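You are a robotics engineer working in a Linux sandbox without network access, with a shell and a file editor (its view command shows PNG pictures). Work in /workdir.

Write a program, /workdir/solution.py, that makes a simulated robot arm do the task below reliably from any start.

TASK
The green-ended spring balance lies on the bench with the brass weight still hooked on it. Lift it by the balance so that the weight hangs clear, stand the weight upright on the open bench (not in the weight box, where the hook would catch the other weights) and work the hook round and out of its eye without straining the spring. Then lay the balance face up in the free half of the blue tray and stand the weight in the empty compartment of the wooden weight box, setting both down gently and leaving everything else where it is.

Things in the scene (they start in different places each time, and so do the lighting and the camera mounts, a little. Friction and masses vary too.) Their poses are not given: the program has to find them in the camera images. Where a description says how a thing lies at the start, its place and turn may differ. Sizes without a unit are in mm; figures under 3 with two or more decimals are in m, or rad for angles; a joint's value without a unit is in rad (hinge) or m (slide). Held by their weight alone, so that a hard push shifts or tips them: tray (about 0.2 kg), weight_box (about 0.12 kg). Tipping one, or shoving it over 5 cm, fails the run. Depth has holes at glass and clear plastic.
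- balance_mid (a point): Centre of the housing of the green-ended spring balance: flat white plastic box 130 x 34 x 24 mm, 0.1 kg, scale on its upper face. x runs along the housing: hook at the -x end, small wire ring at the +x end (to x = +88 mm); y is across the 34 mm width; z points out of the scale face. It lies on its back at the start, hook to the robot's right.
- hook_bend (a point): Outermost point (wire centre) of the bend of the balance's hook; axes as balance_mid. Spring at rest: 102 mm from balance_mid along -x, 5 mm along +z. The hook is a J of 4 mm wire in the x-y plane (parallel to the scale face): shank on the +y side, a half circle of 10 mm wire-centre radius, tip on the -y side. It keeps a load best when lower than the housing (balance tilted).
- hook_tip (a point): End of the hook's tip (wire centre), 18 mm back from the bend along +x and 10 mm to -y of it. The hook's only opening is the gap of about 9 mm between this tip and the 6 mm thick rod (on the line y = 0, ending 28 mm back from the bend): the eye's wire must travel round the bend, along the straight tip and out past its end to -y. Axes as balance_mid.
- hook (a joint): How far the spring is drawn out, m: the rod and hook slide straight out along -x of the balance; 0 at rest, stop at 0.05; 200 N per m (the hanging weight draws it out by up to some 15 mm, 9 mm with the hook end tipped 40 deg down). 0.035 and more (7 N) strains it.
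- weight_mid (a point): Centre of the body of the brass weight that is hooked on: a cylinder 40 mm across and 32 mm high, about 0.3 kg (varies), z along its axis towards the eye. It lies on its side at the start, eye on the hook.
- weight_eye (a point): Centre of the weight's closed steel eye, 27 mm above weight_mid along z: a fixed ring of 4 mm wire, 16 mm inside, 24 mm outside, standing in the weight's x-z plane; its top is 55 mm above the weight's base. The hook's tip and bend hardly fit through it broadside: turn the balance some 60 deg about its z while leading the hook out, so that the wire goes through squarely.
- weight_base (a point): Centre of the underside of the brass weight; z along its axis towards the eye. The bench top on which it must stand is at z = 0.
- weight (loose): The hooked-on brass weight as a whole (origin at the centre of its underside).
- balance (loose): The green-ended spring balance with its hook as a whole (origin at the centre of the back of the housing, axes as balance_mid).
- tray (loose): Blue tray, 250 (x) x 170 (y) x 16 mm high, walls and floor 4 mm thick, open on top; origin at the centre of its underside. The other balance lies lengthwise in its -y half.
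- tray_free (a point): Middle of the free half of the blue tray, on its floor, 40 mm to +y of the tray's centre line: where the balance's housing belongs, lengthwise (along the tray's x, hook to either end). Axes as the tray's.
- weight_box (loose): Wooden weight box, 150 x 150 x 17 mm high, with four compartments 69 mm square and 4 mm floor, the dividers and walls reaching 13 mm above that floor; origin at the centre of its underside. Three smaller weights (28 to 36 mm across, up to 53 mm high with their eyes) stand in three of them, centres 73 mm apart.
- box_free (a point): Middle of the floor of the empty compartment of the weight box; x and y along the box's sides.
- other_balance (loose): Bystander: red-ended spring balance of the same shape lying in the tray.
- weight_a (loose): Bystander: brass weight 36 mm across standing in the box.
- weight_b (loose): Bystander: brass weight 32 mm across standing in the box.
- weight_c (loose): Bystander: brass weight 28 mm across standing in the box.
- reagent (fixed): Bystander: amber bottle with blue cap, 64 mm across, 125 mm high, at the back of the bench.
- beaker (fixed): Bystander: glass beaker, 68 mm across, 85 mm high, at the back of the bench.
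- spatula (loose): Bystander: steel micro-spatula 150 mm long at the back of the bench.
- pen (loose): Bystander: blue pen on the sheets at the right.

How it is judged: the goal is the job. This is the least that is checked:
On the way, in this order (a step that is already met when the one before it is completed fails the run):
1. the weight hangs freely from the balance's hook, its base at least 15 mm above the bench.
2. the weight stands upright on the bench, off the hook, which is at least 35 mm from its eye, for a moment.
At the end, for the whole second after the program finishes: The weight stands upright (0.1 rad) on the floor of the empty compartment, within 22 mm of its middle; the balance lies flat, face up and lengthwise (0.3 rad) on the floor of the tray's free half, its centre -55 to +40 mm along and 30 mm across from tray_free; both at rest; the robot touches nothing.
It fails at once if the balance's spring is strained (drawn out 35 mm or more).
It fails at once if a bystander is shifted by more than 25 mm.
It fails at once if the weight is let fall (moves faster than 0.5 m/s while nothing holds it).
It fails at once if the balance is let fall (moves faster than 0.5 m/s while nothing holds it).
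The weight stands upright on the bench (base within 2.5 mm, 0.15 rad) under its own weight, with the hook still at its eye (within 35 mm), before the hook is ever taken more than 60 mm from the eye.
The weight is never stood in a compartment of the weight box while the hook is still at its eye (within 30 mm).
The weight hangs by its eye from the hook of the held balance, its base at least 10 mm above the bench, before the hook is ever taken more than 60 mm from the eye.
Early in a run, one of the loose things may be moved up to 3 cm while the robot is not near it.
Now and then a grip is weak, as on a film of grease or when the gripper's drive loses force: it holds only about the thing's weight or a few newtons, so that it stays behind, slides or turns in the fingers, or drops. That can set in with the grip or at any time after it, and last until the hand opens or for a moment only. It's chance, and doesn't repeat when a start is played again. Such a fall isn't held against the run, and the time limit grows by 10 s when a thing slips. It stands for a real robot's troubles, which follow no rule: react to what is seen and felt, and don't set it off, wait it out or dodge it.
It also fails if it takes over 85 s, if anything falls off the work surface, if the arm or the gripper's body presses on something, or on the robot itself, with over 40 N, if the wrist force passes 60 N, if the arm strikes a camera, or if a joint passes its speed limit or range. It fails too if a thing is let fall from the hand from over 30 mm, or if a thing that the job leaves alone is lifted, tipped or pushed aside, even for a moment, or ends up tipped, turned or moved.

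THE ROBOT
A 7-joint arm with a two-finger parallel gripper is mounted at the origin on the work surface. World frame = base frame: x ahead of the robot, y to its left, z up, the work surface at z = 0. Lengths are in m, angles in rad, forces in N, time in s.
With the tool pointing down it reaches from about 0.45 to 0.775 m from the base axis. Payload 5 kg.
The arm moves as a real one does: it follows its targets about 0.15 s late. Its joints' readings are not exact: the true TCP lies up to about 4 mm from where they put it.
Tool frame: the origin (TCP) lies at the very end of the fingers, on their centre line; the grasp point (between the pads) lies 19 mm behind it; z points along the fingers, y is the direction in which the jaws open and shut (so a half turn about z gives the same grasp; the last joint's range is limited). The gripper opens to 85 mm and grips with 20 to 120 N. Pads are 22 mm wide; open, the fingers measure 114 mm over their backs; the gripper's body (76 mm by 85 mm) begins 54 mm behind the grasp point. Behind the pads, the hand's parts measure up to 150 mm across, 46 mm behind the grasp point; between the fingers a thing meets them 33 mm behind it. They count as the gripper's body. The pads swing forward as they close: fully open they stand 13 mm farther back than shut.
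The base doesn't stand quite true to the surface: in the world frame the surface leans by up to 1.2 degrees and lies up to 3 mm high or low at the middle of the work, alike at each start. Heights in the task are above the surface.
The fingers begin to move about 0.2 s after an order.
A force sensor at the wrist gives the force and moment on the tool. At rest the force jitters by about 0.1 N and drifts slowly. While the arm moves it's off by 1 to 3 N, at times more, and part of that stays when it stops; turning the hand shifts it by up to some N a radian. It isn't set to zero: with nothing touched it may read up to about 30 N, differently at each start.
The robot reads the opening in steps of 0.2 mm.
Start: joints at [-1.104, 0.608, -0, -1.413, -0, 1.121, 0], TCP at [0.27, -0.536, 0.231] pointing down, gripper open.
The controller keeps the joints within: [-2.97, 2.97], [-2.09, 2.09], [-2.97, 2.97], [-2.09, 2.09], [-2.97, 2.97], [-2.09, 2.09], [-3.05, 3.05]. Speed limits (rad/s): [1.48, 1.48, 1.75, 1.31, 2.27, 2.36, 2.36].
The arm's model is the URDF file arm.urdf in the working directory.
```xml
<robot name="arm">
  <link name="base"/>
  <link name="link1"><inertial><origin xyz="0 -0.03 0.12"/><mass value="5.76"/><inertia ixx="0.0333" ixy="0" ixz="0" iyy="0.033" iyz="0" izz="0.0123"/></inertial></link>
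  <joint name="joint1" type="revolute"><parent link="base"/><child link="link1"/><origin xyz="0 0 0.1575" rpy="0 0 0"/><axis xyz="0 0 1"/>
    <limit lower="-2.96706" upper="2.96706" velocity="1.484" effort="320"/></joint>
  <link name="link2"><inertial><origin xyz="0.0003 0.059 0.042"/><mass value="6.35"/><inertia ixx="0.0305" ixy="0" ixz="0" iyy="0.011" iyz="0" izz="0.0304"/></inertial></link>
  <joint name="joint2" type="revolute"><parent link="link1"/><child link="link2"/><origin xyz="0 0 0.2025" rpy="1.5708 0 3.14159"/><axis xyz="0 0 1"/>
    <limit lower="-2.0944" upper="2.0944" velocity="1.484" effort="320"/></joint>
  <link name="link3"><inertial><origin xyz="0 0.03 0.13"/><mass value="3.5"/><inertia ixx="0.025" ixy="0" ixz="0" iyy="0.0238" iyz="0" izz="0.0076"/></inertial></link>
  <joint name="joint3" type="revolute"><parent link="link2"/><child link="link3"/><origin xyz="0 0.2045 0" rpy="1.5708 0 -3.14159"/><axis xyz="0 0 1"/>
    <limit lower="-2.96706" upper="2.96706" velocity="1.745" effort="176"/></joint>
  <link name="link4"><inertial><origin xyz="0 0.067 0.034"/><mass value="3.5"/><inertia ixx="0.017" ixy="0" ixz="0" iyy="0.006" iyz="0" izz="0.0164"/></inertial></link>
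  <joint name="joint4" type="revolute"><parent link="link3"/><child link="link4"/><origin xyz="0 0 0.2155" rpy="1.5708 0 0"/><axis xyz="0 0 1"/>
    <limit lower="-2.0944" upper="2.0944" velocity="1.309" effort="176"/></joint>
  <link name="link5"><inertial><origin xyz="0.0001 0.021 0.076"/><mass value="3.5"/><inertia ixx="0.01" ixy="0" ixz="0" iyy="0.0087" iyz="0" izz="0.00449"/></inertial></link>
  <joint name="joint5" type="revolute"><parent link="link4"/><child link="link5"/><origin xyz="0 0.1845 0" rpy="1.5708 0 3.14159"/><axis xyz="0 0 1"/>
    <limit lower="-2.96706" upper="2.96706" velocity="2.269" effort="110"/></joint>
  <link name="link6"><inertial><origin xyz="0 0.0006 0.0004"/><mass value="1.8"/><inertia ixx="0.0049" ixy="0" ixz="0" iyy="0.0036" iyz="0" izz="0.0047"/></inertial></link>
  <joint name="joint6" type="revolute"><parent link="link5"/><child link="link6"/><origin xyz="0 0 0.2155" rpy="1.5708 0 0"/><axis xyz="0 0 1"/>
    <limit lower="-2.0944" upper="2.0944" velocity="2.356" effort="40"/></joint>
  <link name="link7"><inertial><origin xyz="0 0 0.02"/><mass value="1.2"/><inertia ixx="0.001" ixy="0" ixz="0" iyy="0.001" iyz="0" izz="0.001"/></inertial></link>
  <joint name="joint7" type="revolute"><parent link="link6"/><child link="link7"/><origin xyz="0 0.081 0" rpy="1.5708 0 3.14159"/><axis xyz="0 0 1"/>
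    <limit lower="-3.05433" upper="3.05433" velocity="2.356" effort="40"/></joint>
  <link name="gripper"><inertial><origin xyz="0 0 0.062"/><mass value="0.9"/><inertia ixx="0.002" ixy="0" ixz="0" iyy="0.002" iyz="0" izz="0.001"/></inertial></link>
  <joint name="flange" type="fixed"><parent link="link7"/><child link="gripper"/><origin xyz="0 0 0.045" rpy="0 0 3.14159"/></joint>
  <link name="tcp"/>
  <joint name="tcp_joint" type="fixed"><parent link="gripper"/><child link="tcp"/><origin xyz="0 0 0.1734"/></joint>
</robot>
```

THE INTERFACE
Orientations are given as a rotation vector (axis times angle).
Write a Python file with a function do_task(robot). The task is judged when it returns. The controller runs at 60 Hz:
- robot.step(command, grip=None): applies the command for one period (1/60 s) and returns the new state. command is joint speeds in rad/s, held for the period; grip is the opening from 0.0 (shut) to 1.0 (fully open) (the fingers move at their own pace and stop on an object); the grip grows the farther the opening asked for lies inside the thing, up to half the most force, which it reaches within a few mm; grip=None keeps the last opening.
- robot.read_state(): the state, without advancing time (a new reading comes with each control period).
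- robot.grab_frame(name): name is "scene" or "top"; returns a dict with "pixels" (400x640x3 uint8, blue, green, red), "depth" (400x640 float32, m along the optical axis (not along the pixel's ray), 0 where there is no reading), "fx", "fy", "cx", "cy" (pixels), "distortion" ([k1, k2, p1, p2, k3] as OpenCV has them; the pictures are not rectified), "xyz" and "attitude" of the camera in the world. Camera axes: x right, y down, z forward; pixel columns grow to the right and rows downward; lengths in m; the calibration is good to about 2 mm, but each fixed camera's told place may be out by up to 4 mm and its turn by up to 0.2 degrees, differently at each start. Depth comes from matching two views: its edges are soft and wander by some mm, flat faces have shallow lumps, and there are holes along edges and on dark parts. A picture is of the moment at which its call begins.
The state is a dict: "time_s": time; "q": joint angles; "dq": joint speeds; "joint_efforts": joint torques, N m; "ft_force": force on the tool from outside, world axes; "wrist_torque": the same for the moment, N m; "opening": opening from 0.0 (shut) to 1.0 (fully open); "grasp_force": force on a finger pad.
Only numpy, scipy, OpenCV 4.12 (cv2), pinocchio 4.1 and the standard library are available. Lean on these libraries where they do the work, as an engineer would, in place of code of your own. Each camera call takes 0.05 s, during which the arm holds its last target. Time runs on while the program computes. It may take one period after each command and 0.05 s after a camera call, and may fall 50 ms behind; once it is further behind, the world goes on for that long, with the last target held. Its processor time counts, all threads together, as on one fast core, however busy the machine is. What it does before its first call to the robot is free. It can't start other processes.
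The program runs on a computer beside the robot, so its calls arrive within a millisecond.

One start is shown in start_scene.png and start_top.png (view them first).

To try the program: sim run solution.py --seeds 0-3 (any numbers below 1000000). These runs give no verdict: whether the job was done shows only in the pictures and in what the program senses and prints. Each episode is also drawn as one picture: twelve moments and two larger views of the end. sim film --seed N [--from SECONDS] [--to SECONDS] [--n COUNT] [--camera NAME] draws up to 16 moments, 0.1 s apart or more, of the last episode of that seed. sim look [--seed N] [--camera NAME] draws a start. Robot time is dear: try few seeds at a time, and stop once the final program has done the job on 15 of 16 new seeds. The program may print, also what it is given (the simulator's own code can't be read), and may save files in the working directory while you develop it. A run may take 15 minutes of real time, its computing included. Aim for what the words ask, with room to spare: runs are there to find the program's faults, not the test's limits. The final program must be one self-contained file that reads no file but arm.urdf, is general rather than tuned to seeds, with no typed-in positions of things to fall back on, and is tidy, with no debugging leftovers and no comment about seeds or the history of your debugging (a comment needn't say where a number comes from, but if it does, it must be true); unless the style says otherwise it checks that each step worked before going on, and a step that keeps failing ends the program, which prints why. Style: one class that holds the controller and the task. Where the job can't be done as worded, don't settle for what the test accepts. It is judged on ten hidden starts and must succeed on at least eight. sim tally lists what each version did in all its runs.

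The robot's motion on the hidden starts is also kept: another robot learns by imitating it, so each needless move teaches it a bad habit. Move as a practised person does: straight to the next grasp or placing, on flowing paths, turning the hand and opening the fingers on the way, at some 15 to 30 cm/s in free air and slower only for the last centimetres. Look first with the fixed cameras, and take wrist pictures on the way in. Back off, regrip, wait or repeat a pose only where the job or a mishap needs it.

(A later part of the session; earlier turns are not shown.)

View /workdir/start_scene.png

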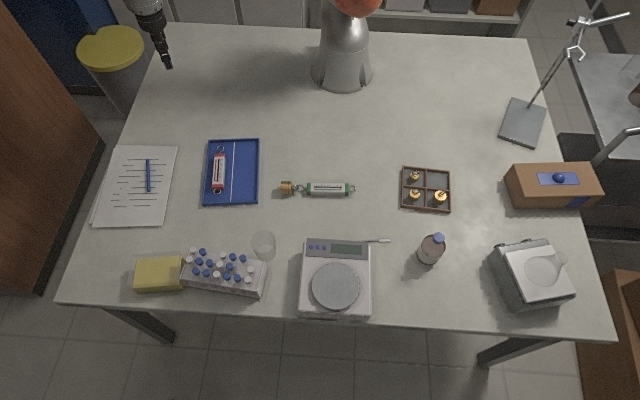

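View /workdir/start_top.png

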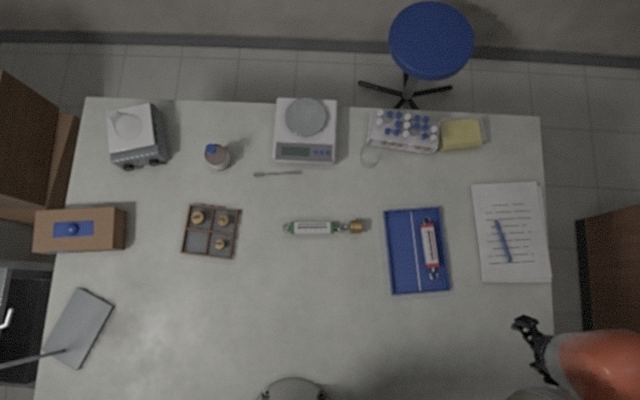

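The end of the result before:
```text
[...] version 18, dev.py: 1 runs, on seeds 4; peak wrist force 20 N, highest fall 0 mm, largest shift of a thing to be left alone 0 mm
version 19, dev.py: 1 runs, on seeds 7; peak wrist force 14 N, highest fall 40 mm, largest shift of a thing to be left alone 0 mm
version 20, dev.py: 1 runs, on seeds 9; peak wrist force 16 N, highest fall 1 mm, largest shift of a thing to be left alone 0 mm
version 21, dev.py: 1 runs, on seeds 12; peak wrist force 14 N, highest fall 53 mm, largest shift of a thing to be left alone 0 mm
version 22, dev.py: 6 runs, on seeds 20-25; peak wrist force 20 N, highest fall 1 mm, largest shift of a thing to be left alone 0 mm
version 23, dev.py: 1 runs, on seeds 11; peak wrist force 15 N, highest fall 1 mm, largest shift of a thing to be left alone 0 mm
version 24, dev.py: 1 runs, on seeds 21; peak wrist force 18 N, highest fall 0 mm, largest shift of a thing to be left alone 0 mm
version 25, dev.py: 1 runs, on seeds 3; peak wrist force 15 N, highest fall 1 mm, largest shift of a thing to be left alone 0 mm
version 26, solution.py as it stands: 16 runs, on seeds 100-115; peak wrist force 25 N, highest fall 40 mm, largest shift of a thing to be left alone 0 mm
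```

View /workdir/pics/part_2_104.png

View /workdir/pics/part_3_115.png

```bash
cd /workdir && sim tally | tail -8; cat solution.py
```

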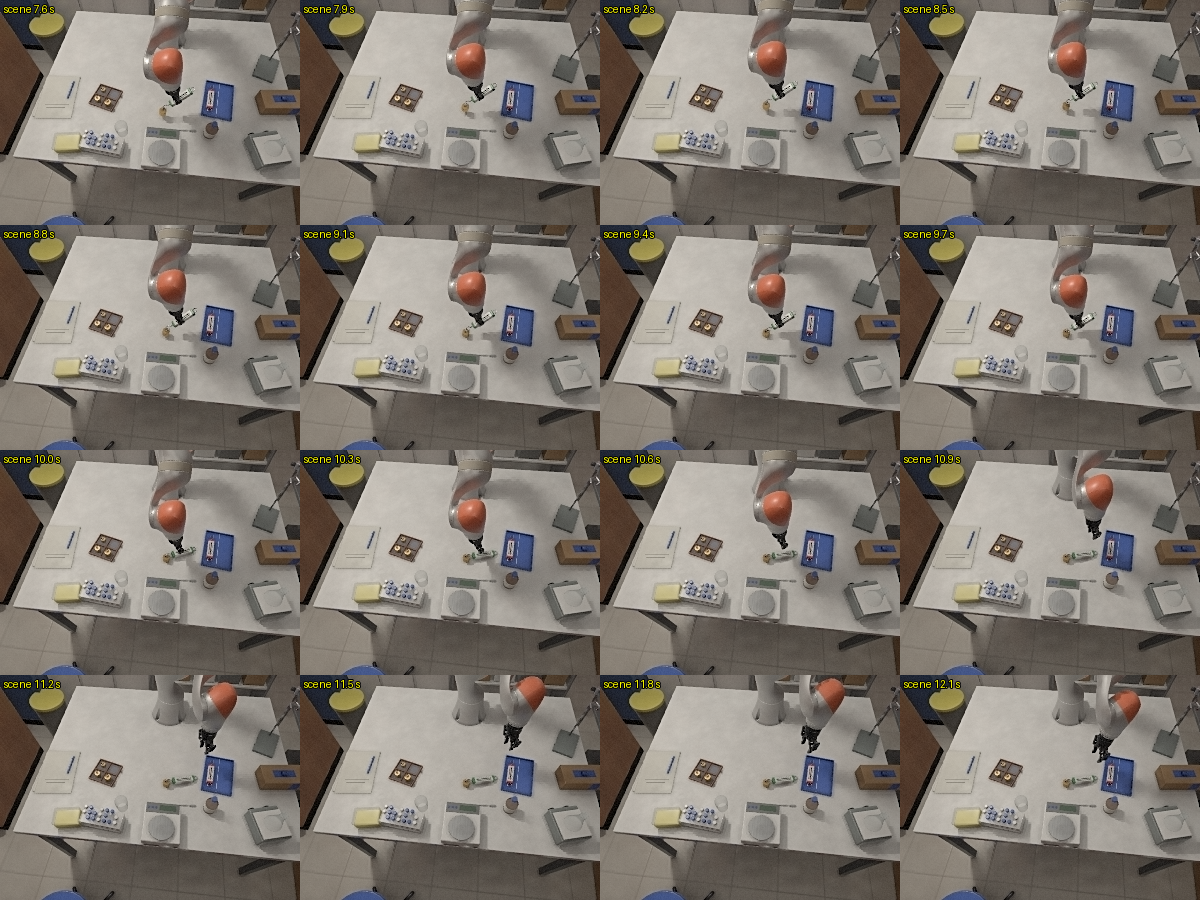

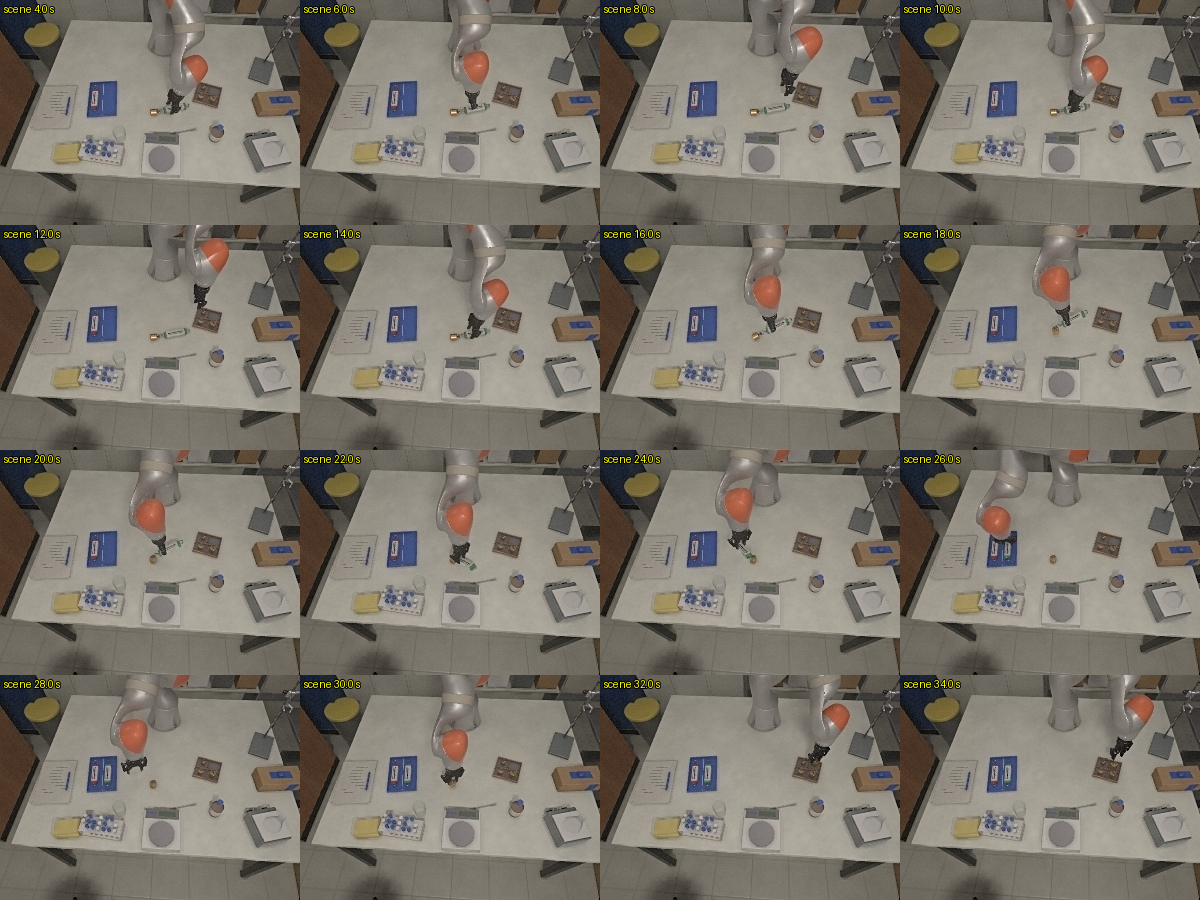

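```text
version 19, dev.py: 1 runs, on seeds 7; peak wrist force 14 N, highest fall 40 mm, largest shift of a thing to be left alone 0 mm
version 20, dev.py: 1 runs, on seeds 9; peak wrist force 16 N, highest fall 1 mm, largest shift of a thing to be left alone 0 mm
version 21, dev.py: 1 runs, on seeds 12; peak wrist force 14 N, highest fall 53 mm, largest shift of a thing to be left alone 0 mm
version 22, dev.py: 6 runs, on seeds 20-25; peak wrist force 20 N, highest fall 1 mm, largest shift of a thing to be left alone 0 mm
version 23, dev.py: 1 runs, on seeds 11; peak wrist force 15 N, highest fall 1 mm, largest shift of a thing to be left alone 0 mm
version 24, dev.py: 1 runs, on seeds 21; peak wrist force 18 N, highest fall 0 mm, largest shift of a thing to be left alone 0 mm
version 25, dev.py: 1 runs, on seeds 3; peak wrist force 15 N, highest fall 1 mm, largest shift of a thing to be left alone 0 mm
version 26, solution.py as it stands: 16 runs, on seeds 100-115; peak wrist force 25 N, highest fall 40 mm, largest shift of a thing to be left alone 0 mm
"""Take a brass weight off a spring balance and put both away.

Everything is planned in the bench frame: the base frame, tilted onto the measured bench top.
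A pose is (x, y, z, yaw, tilt); a positive tilt raises the +x end, so it tips the hook down.
"""
from collections import Counter, deque
from contextlib import suppress

import cv2
import numpy as np
import pinocchio as pin
from scipy.optimize import least_squares, minimize
from scipy.spatial.transform import Rotation

DT = 1 / 60
UP = np.array([0.0, 0.0, 1.0])
ATTEMPTS = 4

# Arm and hand.
JOINT_RANGE = np.array([2.97, 2.09, 2.97, 2.09, 2.97, 2.09, 3.05]) - 0.02
JOINT_SPEED = np.array([1.48, 1.48, 1.75, 1.31, 2.27, 2.36, 2.36]) * 0.8
FINGERS_DOWN = np.diag([1.0, -1.0, -1.0])
FULL_OPENING = 0.085
FINGER_SPEED = 0.07
FIRM_GRIP = 35.0
KNUCKLES = np.array([[0.0, -0.06, 0.0], [0.0, 0.06, 0.0]])
INNER_REACH = 0.46
TRAVEL_SPEED = 0.28
TURN_RADIUS = 0.2  # a turn of 1 rad takes as long as a move of this length
BLEND = np.hanning(23)[1:-1] / np.hanning(23).sum()

# The balance, in its own axes from the centre of the housing.
HOUSING = np.array([0.065, 0.017, 0.012])
BALANCE_WIDTH = 2 * HOUSING[1]
CAP_X = 0.060
RING_END = np.array([0.088, 0.0, 0.0])
HOOK_BEND = np.array([-0.102, 0.0, 0.005])
HOOK_CENTRE = np.array([-0.092, 0.0, 0.005])
SPRING_RATE = 200.0
BALANCE_GRIP = np.array([-0.030, 0.0, -0.005])
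BALANCE_LEAN = np.radians(15)  # the hand leans away from the hook, so as not to hide it
HANG_TILT = np.radians(30)
HANG_HEIGHT = 0.085

# The weight, from the centre of its underside.
WEIGHT_WIDTH = 0.040
WEIGHT_MID = 0.016
WEIGHT_GRIP = 0.016
WIRE_AT_EYE_TOP = 0.049
EYE_HEIGHT = 0.043
USUAL_LOAD = 3.0
SWING_PERIOD = 0.42

# The way up: HOOK_BEND draws the lying weight in and rolls it over its rim onto its base, so
# that it leaves the bench without swinging. (mm towards the housing, mm high, degrees), m/s.
TIP_UP = [((12, 30, 16), 0.11), ((16, 43, 27), 0.10), ((2, 51, 30), 0.07), ((-16, 53, 30), 0.06),
          ((-31, 52, 30), 0.05)]

# The way out of the eye: poses of HOOK_CENTRE (mm, degrees) from the weight's base, with x
# along the balance as it set the weight down, and the speed (m/s) towards each.
LEAD_OUT = [((8.1, 0.4, 46.1, -30, 25.5), 0.18), ((6.8, 8.2, 41.8, -60, 21), 0.15),
            ((11.2, 24.3, 44.3, -60, 21), 0.025), ((18.7, 37.0, 48.5, -60, 21), 0.05)]
LEAD_OUT_TURN = np.radians(LEAD_OUT[-1][0][3])

# Tray and box, in their own axes.
HALF_SIZE = {"tray": (0.125, 0.085), "box": (0.075, 0.075)}
FLOOR = 0.004
TRAY_SPOT = 0.036
COMPARTMENT = np.array([0.0365, 0.0365, 0.0])

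# Map of the work area.
CELL = 0.004
MAP = np.dstack(np.meshgrid(np.arange(0.20, 0.88, CELL), np.arange(-0.60, 0.60, CELL), indexing="ij"))
WORK_AREA = (MAP[..., 0] < 0.72) & (abs(MAP[..., 1]) < 0.50)


def heading(yaw):
    return np.array([np.cos(yaw), np.sin(yaw), 0.0])


def wrap(angle, period=2 * np.pi):
    return (angle + period / 2) % period - period / 2


def attitude(yaw, tilt=0.0):
    return pin.rpy.rpyToMatrix(0.0, -tilt, yaw)


def place(pose, points):
    """Bench coordinates of points given in the axes of a pose."""
    return np.asarray(points) @ attitude(*pose[3:]).T + pose[:3]


def pose_at(point, height, yaw, tilt=0.0):
    """The pose at a given height over a point."""
    return np.array([point[0], point[1], height, yaw, tilt])


def raised(pose, height):
    return pose + np.r_[height * UP, 0.0, 0.0]


def outline(*half_sizes):
    """Points along the sides of centred rectangles."""
    t = np.linspace(-1, 1, 30)[:, None]
    sides = np.vstack([t * [1, 0, 0] + [0, 1, 0], t * [0, 1, 0] + [1, 0, 0]])
    return np.vstack([np.vstack([sides, -sides]) * [x, y, 0] for x, y in half_sizes])


# How each container shows: colour, its full strength, height, and points on and off its walls.
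PATTERNS = {
    "tray": ("blue", 0.12, 0.008, outline((0.121, 0.081)), outline((0.130, 0.090))),
    "box": ("wood", 0.16, 0.008, outline((0.073, 0.073), (0.073, 0.0), (0.0, 0.073)),
            outline((0.084, 0.084), (0.062, 0.062))),
}


class BalanceTask:
    """Controller, perception and task. A step that goes wrong raises RuntimeError."""

    def __init__(self, robot):
        cv2.setNumThreads(1)
        self.model = pin.buildModelFromUrdf("arm.urdf")
        self.data = self.model.createData()
        self.tcp = self.model.getFrameId("tcp")
        self.robot = robot
        self.state = robot.read_state()
        self.q = np.array(self.state["q"])
        self.history = deque([self.state], maxlen=60)
        self.opening = FULL_OPENING
        self.cameras = {}
        self.bench = self.calibrate()
        self.plan = deque([self.hand_pose(self.q)] * len(BLEND), maxlen=len(BLEND))
        self.steer()
        self.balance = self.weight = self.eye_bearing = self.room = None
        self.containers = {}
        self.first_strength = {}
        self.held_width = None
        self.grip = None  # TCP in the held balance's axes, and the hand's lean to the balance
        self.hooked = True
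        self.has_stood = self.balance_stowed = self.weight_stowed = False

    # ------------------------------------------------------------------ motion

    def hand_pose(self, q):
        pin.framesForwardKinematics(self.model, self.data, np.asarray(q))
        hand = self.bench.actInv(self.data.oMf[self.tcp])
        _, pitch, yaw = pin.rpy.matrixToRpy(hand.rotation @ FINGERS_DOWN)
        return np.r_[hand.translation, yaw, -pitch]

    def joints_for(self, pose):
        """Inverse kinematics with joint 3 held; at a joint's limit the hand's attitude gives way."""
        goal = self.bench * pin.SE3(attitude(*pose[3:]) @ FINGERS_DOWN, pose[:3])
        weights = np.array([1, 1, 1, 0.05, 0.05, 0.05])
        free = np.arange(7) != 2
        q = self.q.copy()
        for _ in range(3):
            pin.framesForwardKinematics(self.model, self.data, q)
            error = weights * pin.log6(self.data.oMf[self.tcp].actInv(goal)).vector
            jac = weights[:, None] * pin.computeFrameJacobian(self.model, self.data, q, self.tcp, pin.LOCAL)[:, free]
            q[free] += np.linalg.solve(jac.T @ jac + 1e-7 * np.eye(free.sum()), jac.T @ error)
            free &= abs(q) < JOINT_RANGE
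            q = np.clip(q, -JOINT_RANGE, JOINT_RANGE)
        return q

    def steer(self, tcp=np.zeros(3), lean=0.0):
        """Let poses refer to a carried frame, in which the TCP lies at `tcp`."""
        self.carried = np.asarray(tcp), lean

    def steer_balance(self, point=np.zeros(3)):
        self.steer(self.grip[0] - point, self.grip[1])

    def carried_pose(self, hand=None):
        """Pose of the carried frame for a pose of the hand, by default the last one planned."""
        hand = self.plan[-1] if hand is None else hand
        tcp, lean = self.carried
        angles = hand[3], hand[4] + lean
        return np.r_[hand[:3] - attitude(*angles) @ tcp, angles]

    def measured_pose(self, samples=1):
        q = np.mean([state["q"] for state in list(self.history)[-samples:]], axis=0)
        return self.carried_pose(self.hand_pose(q))

    def step(self, hand):
        """Run one period. Planned poses pass through a smoothing window, so moves flow together."""
        self.plan.append(hand)
        speed = (self.joints_for(BLEND @ np.array(self.plan)) - self.q) / DT
        speed /= max(1.0, np.max(abs(speed) / JOINT_SPEED))
        self.q = self.q + speed * DT
        self.state = self.robot.step(speed, self.opening / FULL_OPENING)
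        self.history.append(self.state)
        if self.held_width and self.finger_gap() < self.held_width - 0.006:
            self.held_width = None
            raise RuntimeError("the load has left the fingers")

    def move(self, goal, speed, until=None):
        """Head for a pose without stopping there. True if `until` cut the move short."""
        start = self.carried_pose()
        tcp, lean = self.carried
        length = max(np.linalg.norm((goal - start)[:3]), TURN_RADIUS * np.linalg.norm((goal - start)[3:]))
        nearest = min(INNER_REACH, np.hypot(*start[:2]), np.hypot(*goal[:2]))
        for pose in np.linspace(start, goal, max(1, round(length / speed / DT)) + 1)[1:]:
            if length > 0.1:
                pose[:2] *= max(1.0, nearest / np.hypot(*pose[:2]))
            self.step(np.r_[place(pose, tcp), pose[3], pose[4] - lean])
            if until and until():
                return True
        return False

    def transfer(self, goal, extremes):
        """Travel to a pose, bowing towards the base if the load's extremes would pass near a tall thing."""
        def room(poses):
            return self.clearance(np.vstack([place(pose, extremes) for pose in poses])).min()

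        start = self.carried_pose()
        wanted = min(0.03, room([start, goal]) - CELL)
        for bow in np.arange(0.0, 0.07, 0.015):
            via = start + 0.7 * (goal - start) - [bow, 0, 0, 0, 0]
            if room([*np.linspace(start, via, 16), *np.linspace(via, goal, 8)]) >= wanted:
                break
        self.move(via, TRAVEL_SPEED)
        self.move(goal, TRAVEL_SPEED)

    def hold(self, seconds, until=None):
        for _ in range(round(seconds / DT)):
            self.step(self.plan[-1])
            if until and until():
                return True
        return False

    def halt(self):
        """Stop where the arm was just before a touch, not where its target has got to."""
        self.plan.extend([self.hand_pose(self.history[-4]["q"])] * len(BLEND))
        self.step(self.plan[-1])

    def lift_force(self, samples, skip=0):
        """Mean upward force on the hand over the last samples, leaving out the newest `skip`."""
        states = list(self.history)[::-1][skip:skip + samples]
        return np.mean([state["ft_force"][2] for state in states])

    def descend(self, legs, force, settle=0.35):
        """Follow legs of (pose, speed) downwards; stop and return True on a touch."""
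        def touched():
            return self.lift_force(1) - self.lift_force(12, skip=8) > force

        if any(self.move(pose, speed, touched) for pose, speed in legs) or self.hold(settle, touched):
            self.halt()
            return True
        return False

    def set_down(self, name, rest, doubt):
        """Lower the load until it touches, which may be up to `doubt` from its pose of rest."""
        self.move(raised(rest, doubt + 0.010), 0.11)
        legs = [(doubt + 0.003, 0.04), (0.003, 0.02), (-0.003, 0.008), (-0.003 - doubt, 0.015)]
        if not self.descend([(raised(rest, height), speed) for height, speed in legs], force=4.0):
            print(f"The {name} met no firm support; it may be sliding in the fingers.")

    def finger_gap(self):
        return self.state["opening"] * FULL_OPENING

    def set_fingers(self, opening):
        """Move the fingers gently. The pads swing forward as they close, so give way if they press."""
        start, free = self.opening, self.lift_force(1)
        closing = opening < start
        steps = max(1, round(abs(opening - start) / FINGER_SPEED / DT))
        for count in range(1, steps + (24 if closing else 12)):
            self.opening = np.interp(count, [0, steps], [start, opening])
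            if self.lift_force(1) - free > 25:
                self.plan.extend([raised(self.plan[-1], 0.001)] * len(BLEND))
            self.step(self.plan[-1])
            if closing and count >= steps and self.state["grasp_force"] > FIRM_GRIP:
                break

    def close_on(self, name, width):
        self.set_fingers(width - 0.009)
        if self.state["grasp_force"] < FIRM_GRIP or abs(self.finger_gap() - width) > 0.005:
            raise RuntimeError(f"the fingers have no firm hold of the {name}")
        self.held_width = width

    def release(self, clear_height):
        """Open the fingers a little and draw them straight up."""
        self.held_width = self.grip = None
        self.opening = self.finger_gap()
        if self.opening < 0.05:
            self.set_fingers(self.opening + 0.012)
        self.steer()
        hand = self.carried_pose()
        self.move(raised(hand, 0.02), 0.10)
        self.move(raised(hand, max(clear_height - hand[2], 0.03)), 0.22)

    # -------------------------------------------------------------- perception

    def calibrate(self):
        """Fit the bench top in each camera, refer the camera to it and return the bench frame."""
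        def frame_of(plane):
            return pin.SE3(Rotation.from_rotvec([plane[1], -plane[0], 0]).as_matrix(), plane[2] * UP)

        planes = []
        for name in ("top", "scene"):
            frame = self.robot.grab_frame(name)
            matrix = np.array([[frame["fx"], 0, frame["cx"]], [0, frame["fy"], frame["cy"]], [0, 0, 1]])
            distortion = np.array(frame["distortion"])
            rows, cols = np.indices(frame["depth"].shape, np.float32)
            flat = cv2.undistortPoints(np.dstack([cols, rows]).reshape(-1, 1, 2), matrix, distortion)
            rays = np.dstack([flat.reshape(*rows.shape, 2), np.ones_like(rows)])
            mount = pin.SE3(Rotation.from_rotvec(frame["attitude"]).as_matrix(), np.array(frame["xyz"]))
            points = (rays * frame["depth"][..., None])[::2, ::2].reshape(-1, 3)
            points = points @ mount.rotation.T + mount.translation
            points = points[(abs(points - [0.5, 0, 0]) < [0.25, 0.5, 0.025]).all(axis=1)]
            for _ in range(5):
                terms = np.c_[points[:, :2], np.ones(len(points))]
                plane = np.linalg.lstsq(terms, points[:, 2], rcond=None)[0]
                error = points[:, 2] - terms @ plane
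                points = points[abs(error) < 2.2 * error.std()]
            planes.append(plane)
            mount = frame_of(plane).actInv(mount)
            self.cameras[name] = dict(name=name, matrix=matrix, distortion=distortion, axes=mount.rotation.copy(),
                                      origin=mount.translation.copy(),
< truncated lines 327-685 >
...     self.grip = (place(pose, tcp) - seat[:3]) @ attitude(*seat[3:]), lean + seat[4] - pose[4]
        self.steer_balance()
        return True

    # -------------------------------------------------------------------- task

    def pick_up_balance(self, seat):
        """Grip the housing with the TCP at `seat`, looking once more on the way in."""
        self.steer(seat, BALANCE_LEAN)
        self.opening = 0.062 if self.clearance(self.balance, "tray", "box") > 0.03 else 0.050
        self.move(raised(self.balance, 0.085), TRAVEL_SPEED)
        seen = self.see_balance(self.view("scene"), -heading(self.balance[3]), flat=True)
        if seen is not None and self.balance[2] == HOUSING[2]:
            moved = np.linalg.norm(place(seen, HOOK_BEND) - place(self.balance, HOOK_BEND))
            if 0.006 < moved < 0.08:
                self.balance = seen
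        self.move(raised(self.balance, 0.035), 0.18)
        self.move(raised(self.balance, 0.012), 0.10)
        if self.descend([(raised(self.balance, 0.004), 0.05), (self.balance, 0.02)], force=6.0, settle=0.2):
            self.move(raised(self.carried_pose(), 0.003), 0.04)
        if self.carried_pose()[2] - self.balance[2] > 0.010:
            raise RuntimeError("the fingers met something on the way to the balance")
        self.close_on("balance", BALANCE_WIDTH)
        self.grip = seat + (self.carried_pose()[2] - self.balance[2]) * UP, BALANCE_LEAN

    def put_balance_back(self):
        """Lay a badly held balance on the bench, its hook left in the eye or well away from it."""
        self.steer_balance(HOOK_BEND)
        pose = self.carried_pose()
        flat_height = HOUSING[2] + HOOK_BEND[2]
        spot = pose[:3] if self.hooked else self.weight + 0.085 * heading(pose[3] + np.pi / 2)
        height = np.clip(pose[2], flat_height + 0.003, EYE_HEIGHT if self.hooked else flat_height + 0.003)
        resting = (flat_height - height) / (HOUSING[0] - HOOK_BEND[0])
        tilts = np.array([max(pose[4], resting + 0.12), resting + 0.12, resting - 0.15])
        tilts = np.clip(tilts, self.grip[1] - 0.85, self.grip[1] + 0.85)
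        self.move(pose_at(spot, max(pose[2], height), pose[3], tilts[0]), 0.12)
        self.descend([(pose_at(spot, height, pose[3], tilt), speed) for tilt, speed in zip(tilts, (0.04, 0.09, 0.02))],
                     force=6.0)

    def choose_site(self, near, yaw):
        """The closest spot of open bench that leaves room to turn the balance about the weight."""
        def lack(room, wanted):
            return np.maximum(wanted - room, 0)

        sites = MAP[::2, ::2].reshape(-1, 2)
        sites = sites[(sites[:, 0] < 0.64) & (np.linalg.norm(sites - near[:2], axis=1) < 0.25)]
        shortfall = lack(self.clearance(sites, "tray", "box"), 0.075)
        for turn in (0.0, LEAD_OUT_TURN / 2, LEAD_OUT_TURN):
            along = heading(yaw + turn)[:2]
            shortfall += lack(self.clearance(sites + 0.07 * along), 0.10)
            shortfall += lack(self.clearance(sites + 0.17 * along), 0.05)
            shortfall += lack(self.clearance(sites + 0.12 * along, "tray", "box"), 0.04)
        shortfall += lack(np.linalg.norm(sites, axis=1), INNER_REACH + 0.03)
        return np.r_[sites[np.argmin(np.linalg.norm(sites - near[:2], axis=1) + 10 * shortfall)], 0.0]

    def raise_weight(self):
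        """Tip the hook down and take the weight off the bench."""
        view = self.view("scene")
        self.align_cameras_to_hand(view)
        self.find_container([view], "tray")
        self.find_container([view], "box")
        self.steer_balance(HOOK_BEND)
        start = self.carried_pose()
        self.weight = start[:3] - 0.015 * heading(start[3])
        self.find_weight([view], 0.04)
        pull = (start[:3] - self.weight) * [1, 1, 0]
        if np.linalg.norm(pull) > 0.018:
            pull /= np.linalg.norm(pull)
            for (back, height, tilt), speed in TIP_UP:
                self.move(pose_at(start[:3] + pull * back / 1000, height / 1000, start[3], np.radians(tilt)), speed)
        else:
            self.move(pose_at(self.weight, WIRE_AT_EYE_TOP, start[3], HANG_TILT), 0.10)
        over = self.carried_pose()
        self.move(pose_at(over, 0.062, start[3], HANG_TILT), 0.04)
        self.move(pose_at(over, HANG_HEIGHT, start[3], HANG_TILT), 0.10)

    def carry_weight(self):
        """Bring the hanging weight over a free spot. False if it turns out to be off the hook already.

        Half speed for half a swing at either end keeps it from swinging.
        """
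        self.steer_balance(HOOK_BEND)
        start, yaw = self.carried_pose(), self.balance[3]
        goal = pose_at(self.choose_site(start, yaw) + 0.018 * heading(yaw), HANG_HEIGHT, yaw, HANG_TILT)
        length = max(np.linalg.norm((goal - start)[:3]), TURN_RADIUS * np.linalg.norm((goal - start)[3:]), 1e-4)
        speed = min(0.18, length / SWING_PERIOD)
        easing = (goal - start) * speed * SWING_PERIOD / 4 / length
        self.move(start + easing, speed / 2)
        self.move(goal - easing, speed)
        self.move(goal, speed / 2)
        self.hold(0.2)
        view = self.view("scene")
        if self.balance_has_slipped(view):
            raise RuntimeError("the balance slipped in the fingers")
        hanging = place(self.measured_pose(), HOOK_BEND - [0.007, 0, 0]) - (WIRE_AT_EYE_TOP - WEIGHT_MID) * UP
        # If the hand hides the weight altogether, the force as it lands will tell.
        left_behind = self.see_weight(view, hanging, 0.015) is None and self.find_weight([view], 0.05)
        if left_behind and not self.has_stood:
            raise RuntimeError("the weight does not hang from the hook")
        return not left_behind

    def stand_weight(self):
        """Lower the weight along the spring's axis, so that the hook stays put while it unloads.

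        Returns the pose of the weight's base as the hand felt it.
        """
        self.steer_balance(HOOK_BEND)
        pose = self.carried_pose()
        axis = attitude(*pose[3:])[:, 0]
        stretch = np.sin(HANG_TILT) / SPRING_RATE
        pose[2] = WIRE_AT_EYE_TOP + USUAL_LOAD * stretch * axis[2] + 0.007
        loaded = self.lift_force(12)
        self.move(pose, 0.06)
        if not self.move(pose - np.r_[0.04 * axis, 0, 0], 0.018, lambda: self.lift_force(5) - loaded > 1.5):
            raise RuntimeError("the weight was not felt to land")
        landing, relief = self.measured_pose(5), self.lift_force(5) - loaded
        self.hold(0.3)
        view = self.view("scene")
        self.find_container([view], "tray")
        self.hold(0.15)
        load = self.lift_force(8) - loaded
        if self.balance_has_slipped(view):
            raise RuntimeError("the balance slipped in the fingers")
        base = landing[:3] - (load - relief) * stretch * axis - WIRE_AT_EYE_TOP * UP
        if not 1.5 < load < 5.0 or abs(base[2]) > 0.008:
            raise RuntimeError("the weight does not stand as it should")
        self.weight = base
        self.has_stood = True
        return np.r_[base, pose[3], 0.0]

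    def lead_hook_out(self, base):
        """Turn the hook out of the eye and raise it. False if the weight comes up with it."""
        self.steer_balance(HOOK_CENTRE)
        for waypoint, speed in LEAD_OUT:
            yaw, tilt = np.radians(waypoint[3:])
            pose = np.r_[place(base, np.array(waypoint[:3]) / 1000), base[3] + yaw, tilt]
            self.move(pose, speed)
        unloaded = self.lift_force(24)
        self.move(pose_at(pose, 0.078, *pose[3:]), 0.10)
        onward = self.containers["tray"][:2] - pose[:2]
        self.move(pose_at(pose[:2] + 0.035 * onward / np.linalg.norm(onward), 0.095, *pose[3:]), 0.12)
        return self.lift_force(6) - unloaded > -1.4

    def free_weight(self):
        """Hang the weight, stand it on the bench and lead the hook out of its eye."""
        if self.grip is None:
            self.pick_up_balance(BALANCE_GRIP)
            self.raise_weight()
        self.hooked = self.carry_weight() and not self.lead_hook_out(self.stand_weight())
        if self.balance_has_slipped(self.view("scene")):
            raise RuntimeError("the balance slipped in the fingers")
        if self.hooked:
            print("The hook is still in the eye.")

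    def stow_balance(self):
        """Lay the balance in the free half of the tray, and see that the weight has stayed put."""
        if self.grip is None:
            self.pick_up_balance(BALANCE_GRIP * [0, 0, 1])
            self.move(pose_at(self.carried_pose(), 0.085, self.balance[3]), 0.12)
        self.steer_balance()
        now, tray = self.carried_pose(), self.containers["tray"]
        yaw = tray[3] + np.pi * round((now[3] / 2 - tray[3]) / np.pi)
        spot = place(tray, [0, TRAY_SPOT, 0]) + 0.008 * heading(yaw)
        rest = pose_at(spot, FLOOR + HOUSING[2], yaw)
        self.transfer(raised(rest, 0.055), np.vstack([KNUCKLES, RING_END]))
        self.move(raised(rest, 0.022), 0.11)
        slipped = self.balance_has_slipped(self.view("scene"))
        if slipped:
            rest[4] = np.clip(0.0, self.grip[1] - 0.6, self.grip[1] + 0.6)
            rest[2] += abs(HOOK_BEND[0] * np.sin(rest[4]))
        self.set_down("balance", rest, doubt=0.018 if slipped else 0.007)
        self.balance = self.carried_pose()
        views = self.views()
        self.find_container(views, "box")
        left_at = self.weight
        undisturbed = self.find_weight(views, 0.04) and np.linalg.norm((self.weight - left_at)[:2]) < 0.018
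        self.release(0.075)
        self.balance_stowed = True
        if not undisturbed:
            self.look_again()

    def right_weight(self):
        """Stand a toppled weight up, sharing the quarter turn between the two sides of the vertical."""
        azimuth = np.arctan2(self.weight[1], self.weight[0])
        yaw = azimuth + wrap(self.eye_bearing - azimuth, np.pi)
        side = -np.sign(np.cos(self.eye_bearing - yaw))
        lean = side * np.radians(55)
        self.steer(-0.004 * attitude(0.0, -lean)[:, 2], lean)
        lying = pose_at(self.weight, WEIGHT_WIDTH / 2, yaw, side * np.pi / 2)
        self.opening = 0.070
        self.move(raised(lying, 0.07), TRAVEL_SPEED)
        self.move(raised(lying, 0.015), 0.13)
        self.descend([(raised(lying, 0.004), 0.05), (lying, 0.02)], force=6.0)
        self.close_on("weight", WEIGHT_WIDTH)
        # The hand ends up leaning sideways, where the arm can follow it, and over the freer side.
        turns = azimuth + np.array([-1, 1]) * np.pi / 2
        room = [self.clearance(self.weight + side * 0.1 * heading(turn), "box") for turn in turns]
        standing = pose_at(self.weight, WEIGHT_MID, turns[np.argmax(room - 0.03 * abs(turns - yaw))])
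        self.move(raised(lying, 0.02), 0.10)
        self.move(raised(standing, 0.028), 0.2)
        self.set_down("weight", standing, doubt=0.010)
        self.release(0.08)
        self.look_again()

    def stow_weight(self):
        """Stand the weight in the free compartment, then check the whole result."""
        box = self.containers["box"]
        spot = place(box, COMPARTMENT)
        self.steer(WEIGHT_GRIP * UP)
        hand_yaw = self.carried_pose()[3]

        def awkwardness(yaw):
            room = self.clearance(place(pose_at(spot, 0.0, yaw), KNUCKLES)).min()
            return abs(yaw - hand_yaw) + 50 * max(0.03 - room, 0)

        # With the jaws along a diagonal of the box the fingers stay farthest from the other weights.
        yaw = min(wrap(box[3] + np.array([1, 3]) * np.pi / 4, np.pi), key=awkwardness)
        in_open = self.clearance(self.weight, "tray", "box") > 0.0
        start, rest = pose_at(self.weight, 0.0 if in_open else FLOOR, yaw), pose_at(spot, FLOOR, yaw)
        self.opening = 0.064 if in_open else 0.054
        self.move(raised(start, 0.070), TRAVEL_SPEED)
        if in_open:
            self.move(raised(start, 0.015), 0.13)
            self.descend([(raised(start, 0.004), 0.06), (start, 0.03)], force=6.0, settle=0.2)
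        else:
            self.move(raised(start, 0.045), 0.08)
            self.descend([(start, 0.02)], force=6.0)
        self.close_on("weight", WEIGHT_WIDTH)

        others = place(box, COMPARTMENT * [[-1, 1, 0], [1, -1, 0], [-1, -1, 0]])
        way = np.linspace(start, rest, 50)
        height = 0.035 if np.linalg.norm(way[:, None, :2] - others[:, :2], axis=2).min() > 0.064 else 0.068
        self.move(raised(start, 0.025), 0.12)
        self.move(pose_at(way[10], height, yaw), 0.22)
        self.transfer(pose_at(rest, height, yaw), KNUCKLES)
        self.set_down("weight", rest, doubt=0.010)
        on_floor = abs(self.carried_pose()[2] - FLOOR) < 0.004
        self.weight = spot
        self.release(0.12)
        self.hold(0.3)
        self.take_stock()
        # Having felt the floor is surer than the camera's guess at how near the walls it stands.
        self.weight_stowed |= on_floor and np.linalg.norm((self.weight - spot)[:2]) < 0.03

    def look_again(self):
        """Swing the empty hand up and aside, out of the cameras' way, and take stock."""
        self.steer()
        hand = self.carried_pose()
        side = np.sign(hand[1] - self.cameras["top"]["origin"][1]) if abs(hand[1]) < 0.2 else -np.sign(hand[1])
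        aside = heading(np.arctan2(hand[1], hand[0]) + 0.35 * side) * (INNER_REACH + 0.02)
        self.move(pose_at(aside, 0.16, hand[3]), TRAVEL_SPEED)
        self.hold(0.35)
        self.take_stock()

    def recover(self):
        """After a mishap, put down whatever is still held and see how things lie."""
        if self.grip is not None:
            if self.held_width:
                with suppress(RuntimeError):
                    self.put_balance_back()
            self.steer_balance()
            self.balance = self.measured_pose()
            if self.hooked:
                self.weight = place(self.balance, HOOK_BEND)
        elif self.balance_stowed:
            self.weight = self.measured_pose()[:3]
        self.release(0.08)
        self.look_again()

    def next_job(self):
        if self.hooked:
            return self.free_weight
        if not self.balance_stowed:
            return self.stow_balance
        if not self.weight_stowed:
            return self.stow_weight if self.eye_bearing is None else self.right_weight
        return None

    def run(self):
        self.survey()
        tries = Counter()
        while job := self.next_job():
            tries[job] += 1
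            if tries[job] > ATTEMPTS:
                raise RuntimeError(f"{job.__name__} failed {ATTEMPTS} times")
            try:
                job()
            except RuntimeError as mishap:
                print(f"Mishap: {mishap}.")
                self.recover()
        print("Done: the balance lies in the tray and the weight stands in the box.")


def do_task(robot):
    try:
        BalanceTask(robot).run()
    except RuntimeError as error:
        print(f"Stopped: {error}.")
```

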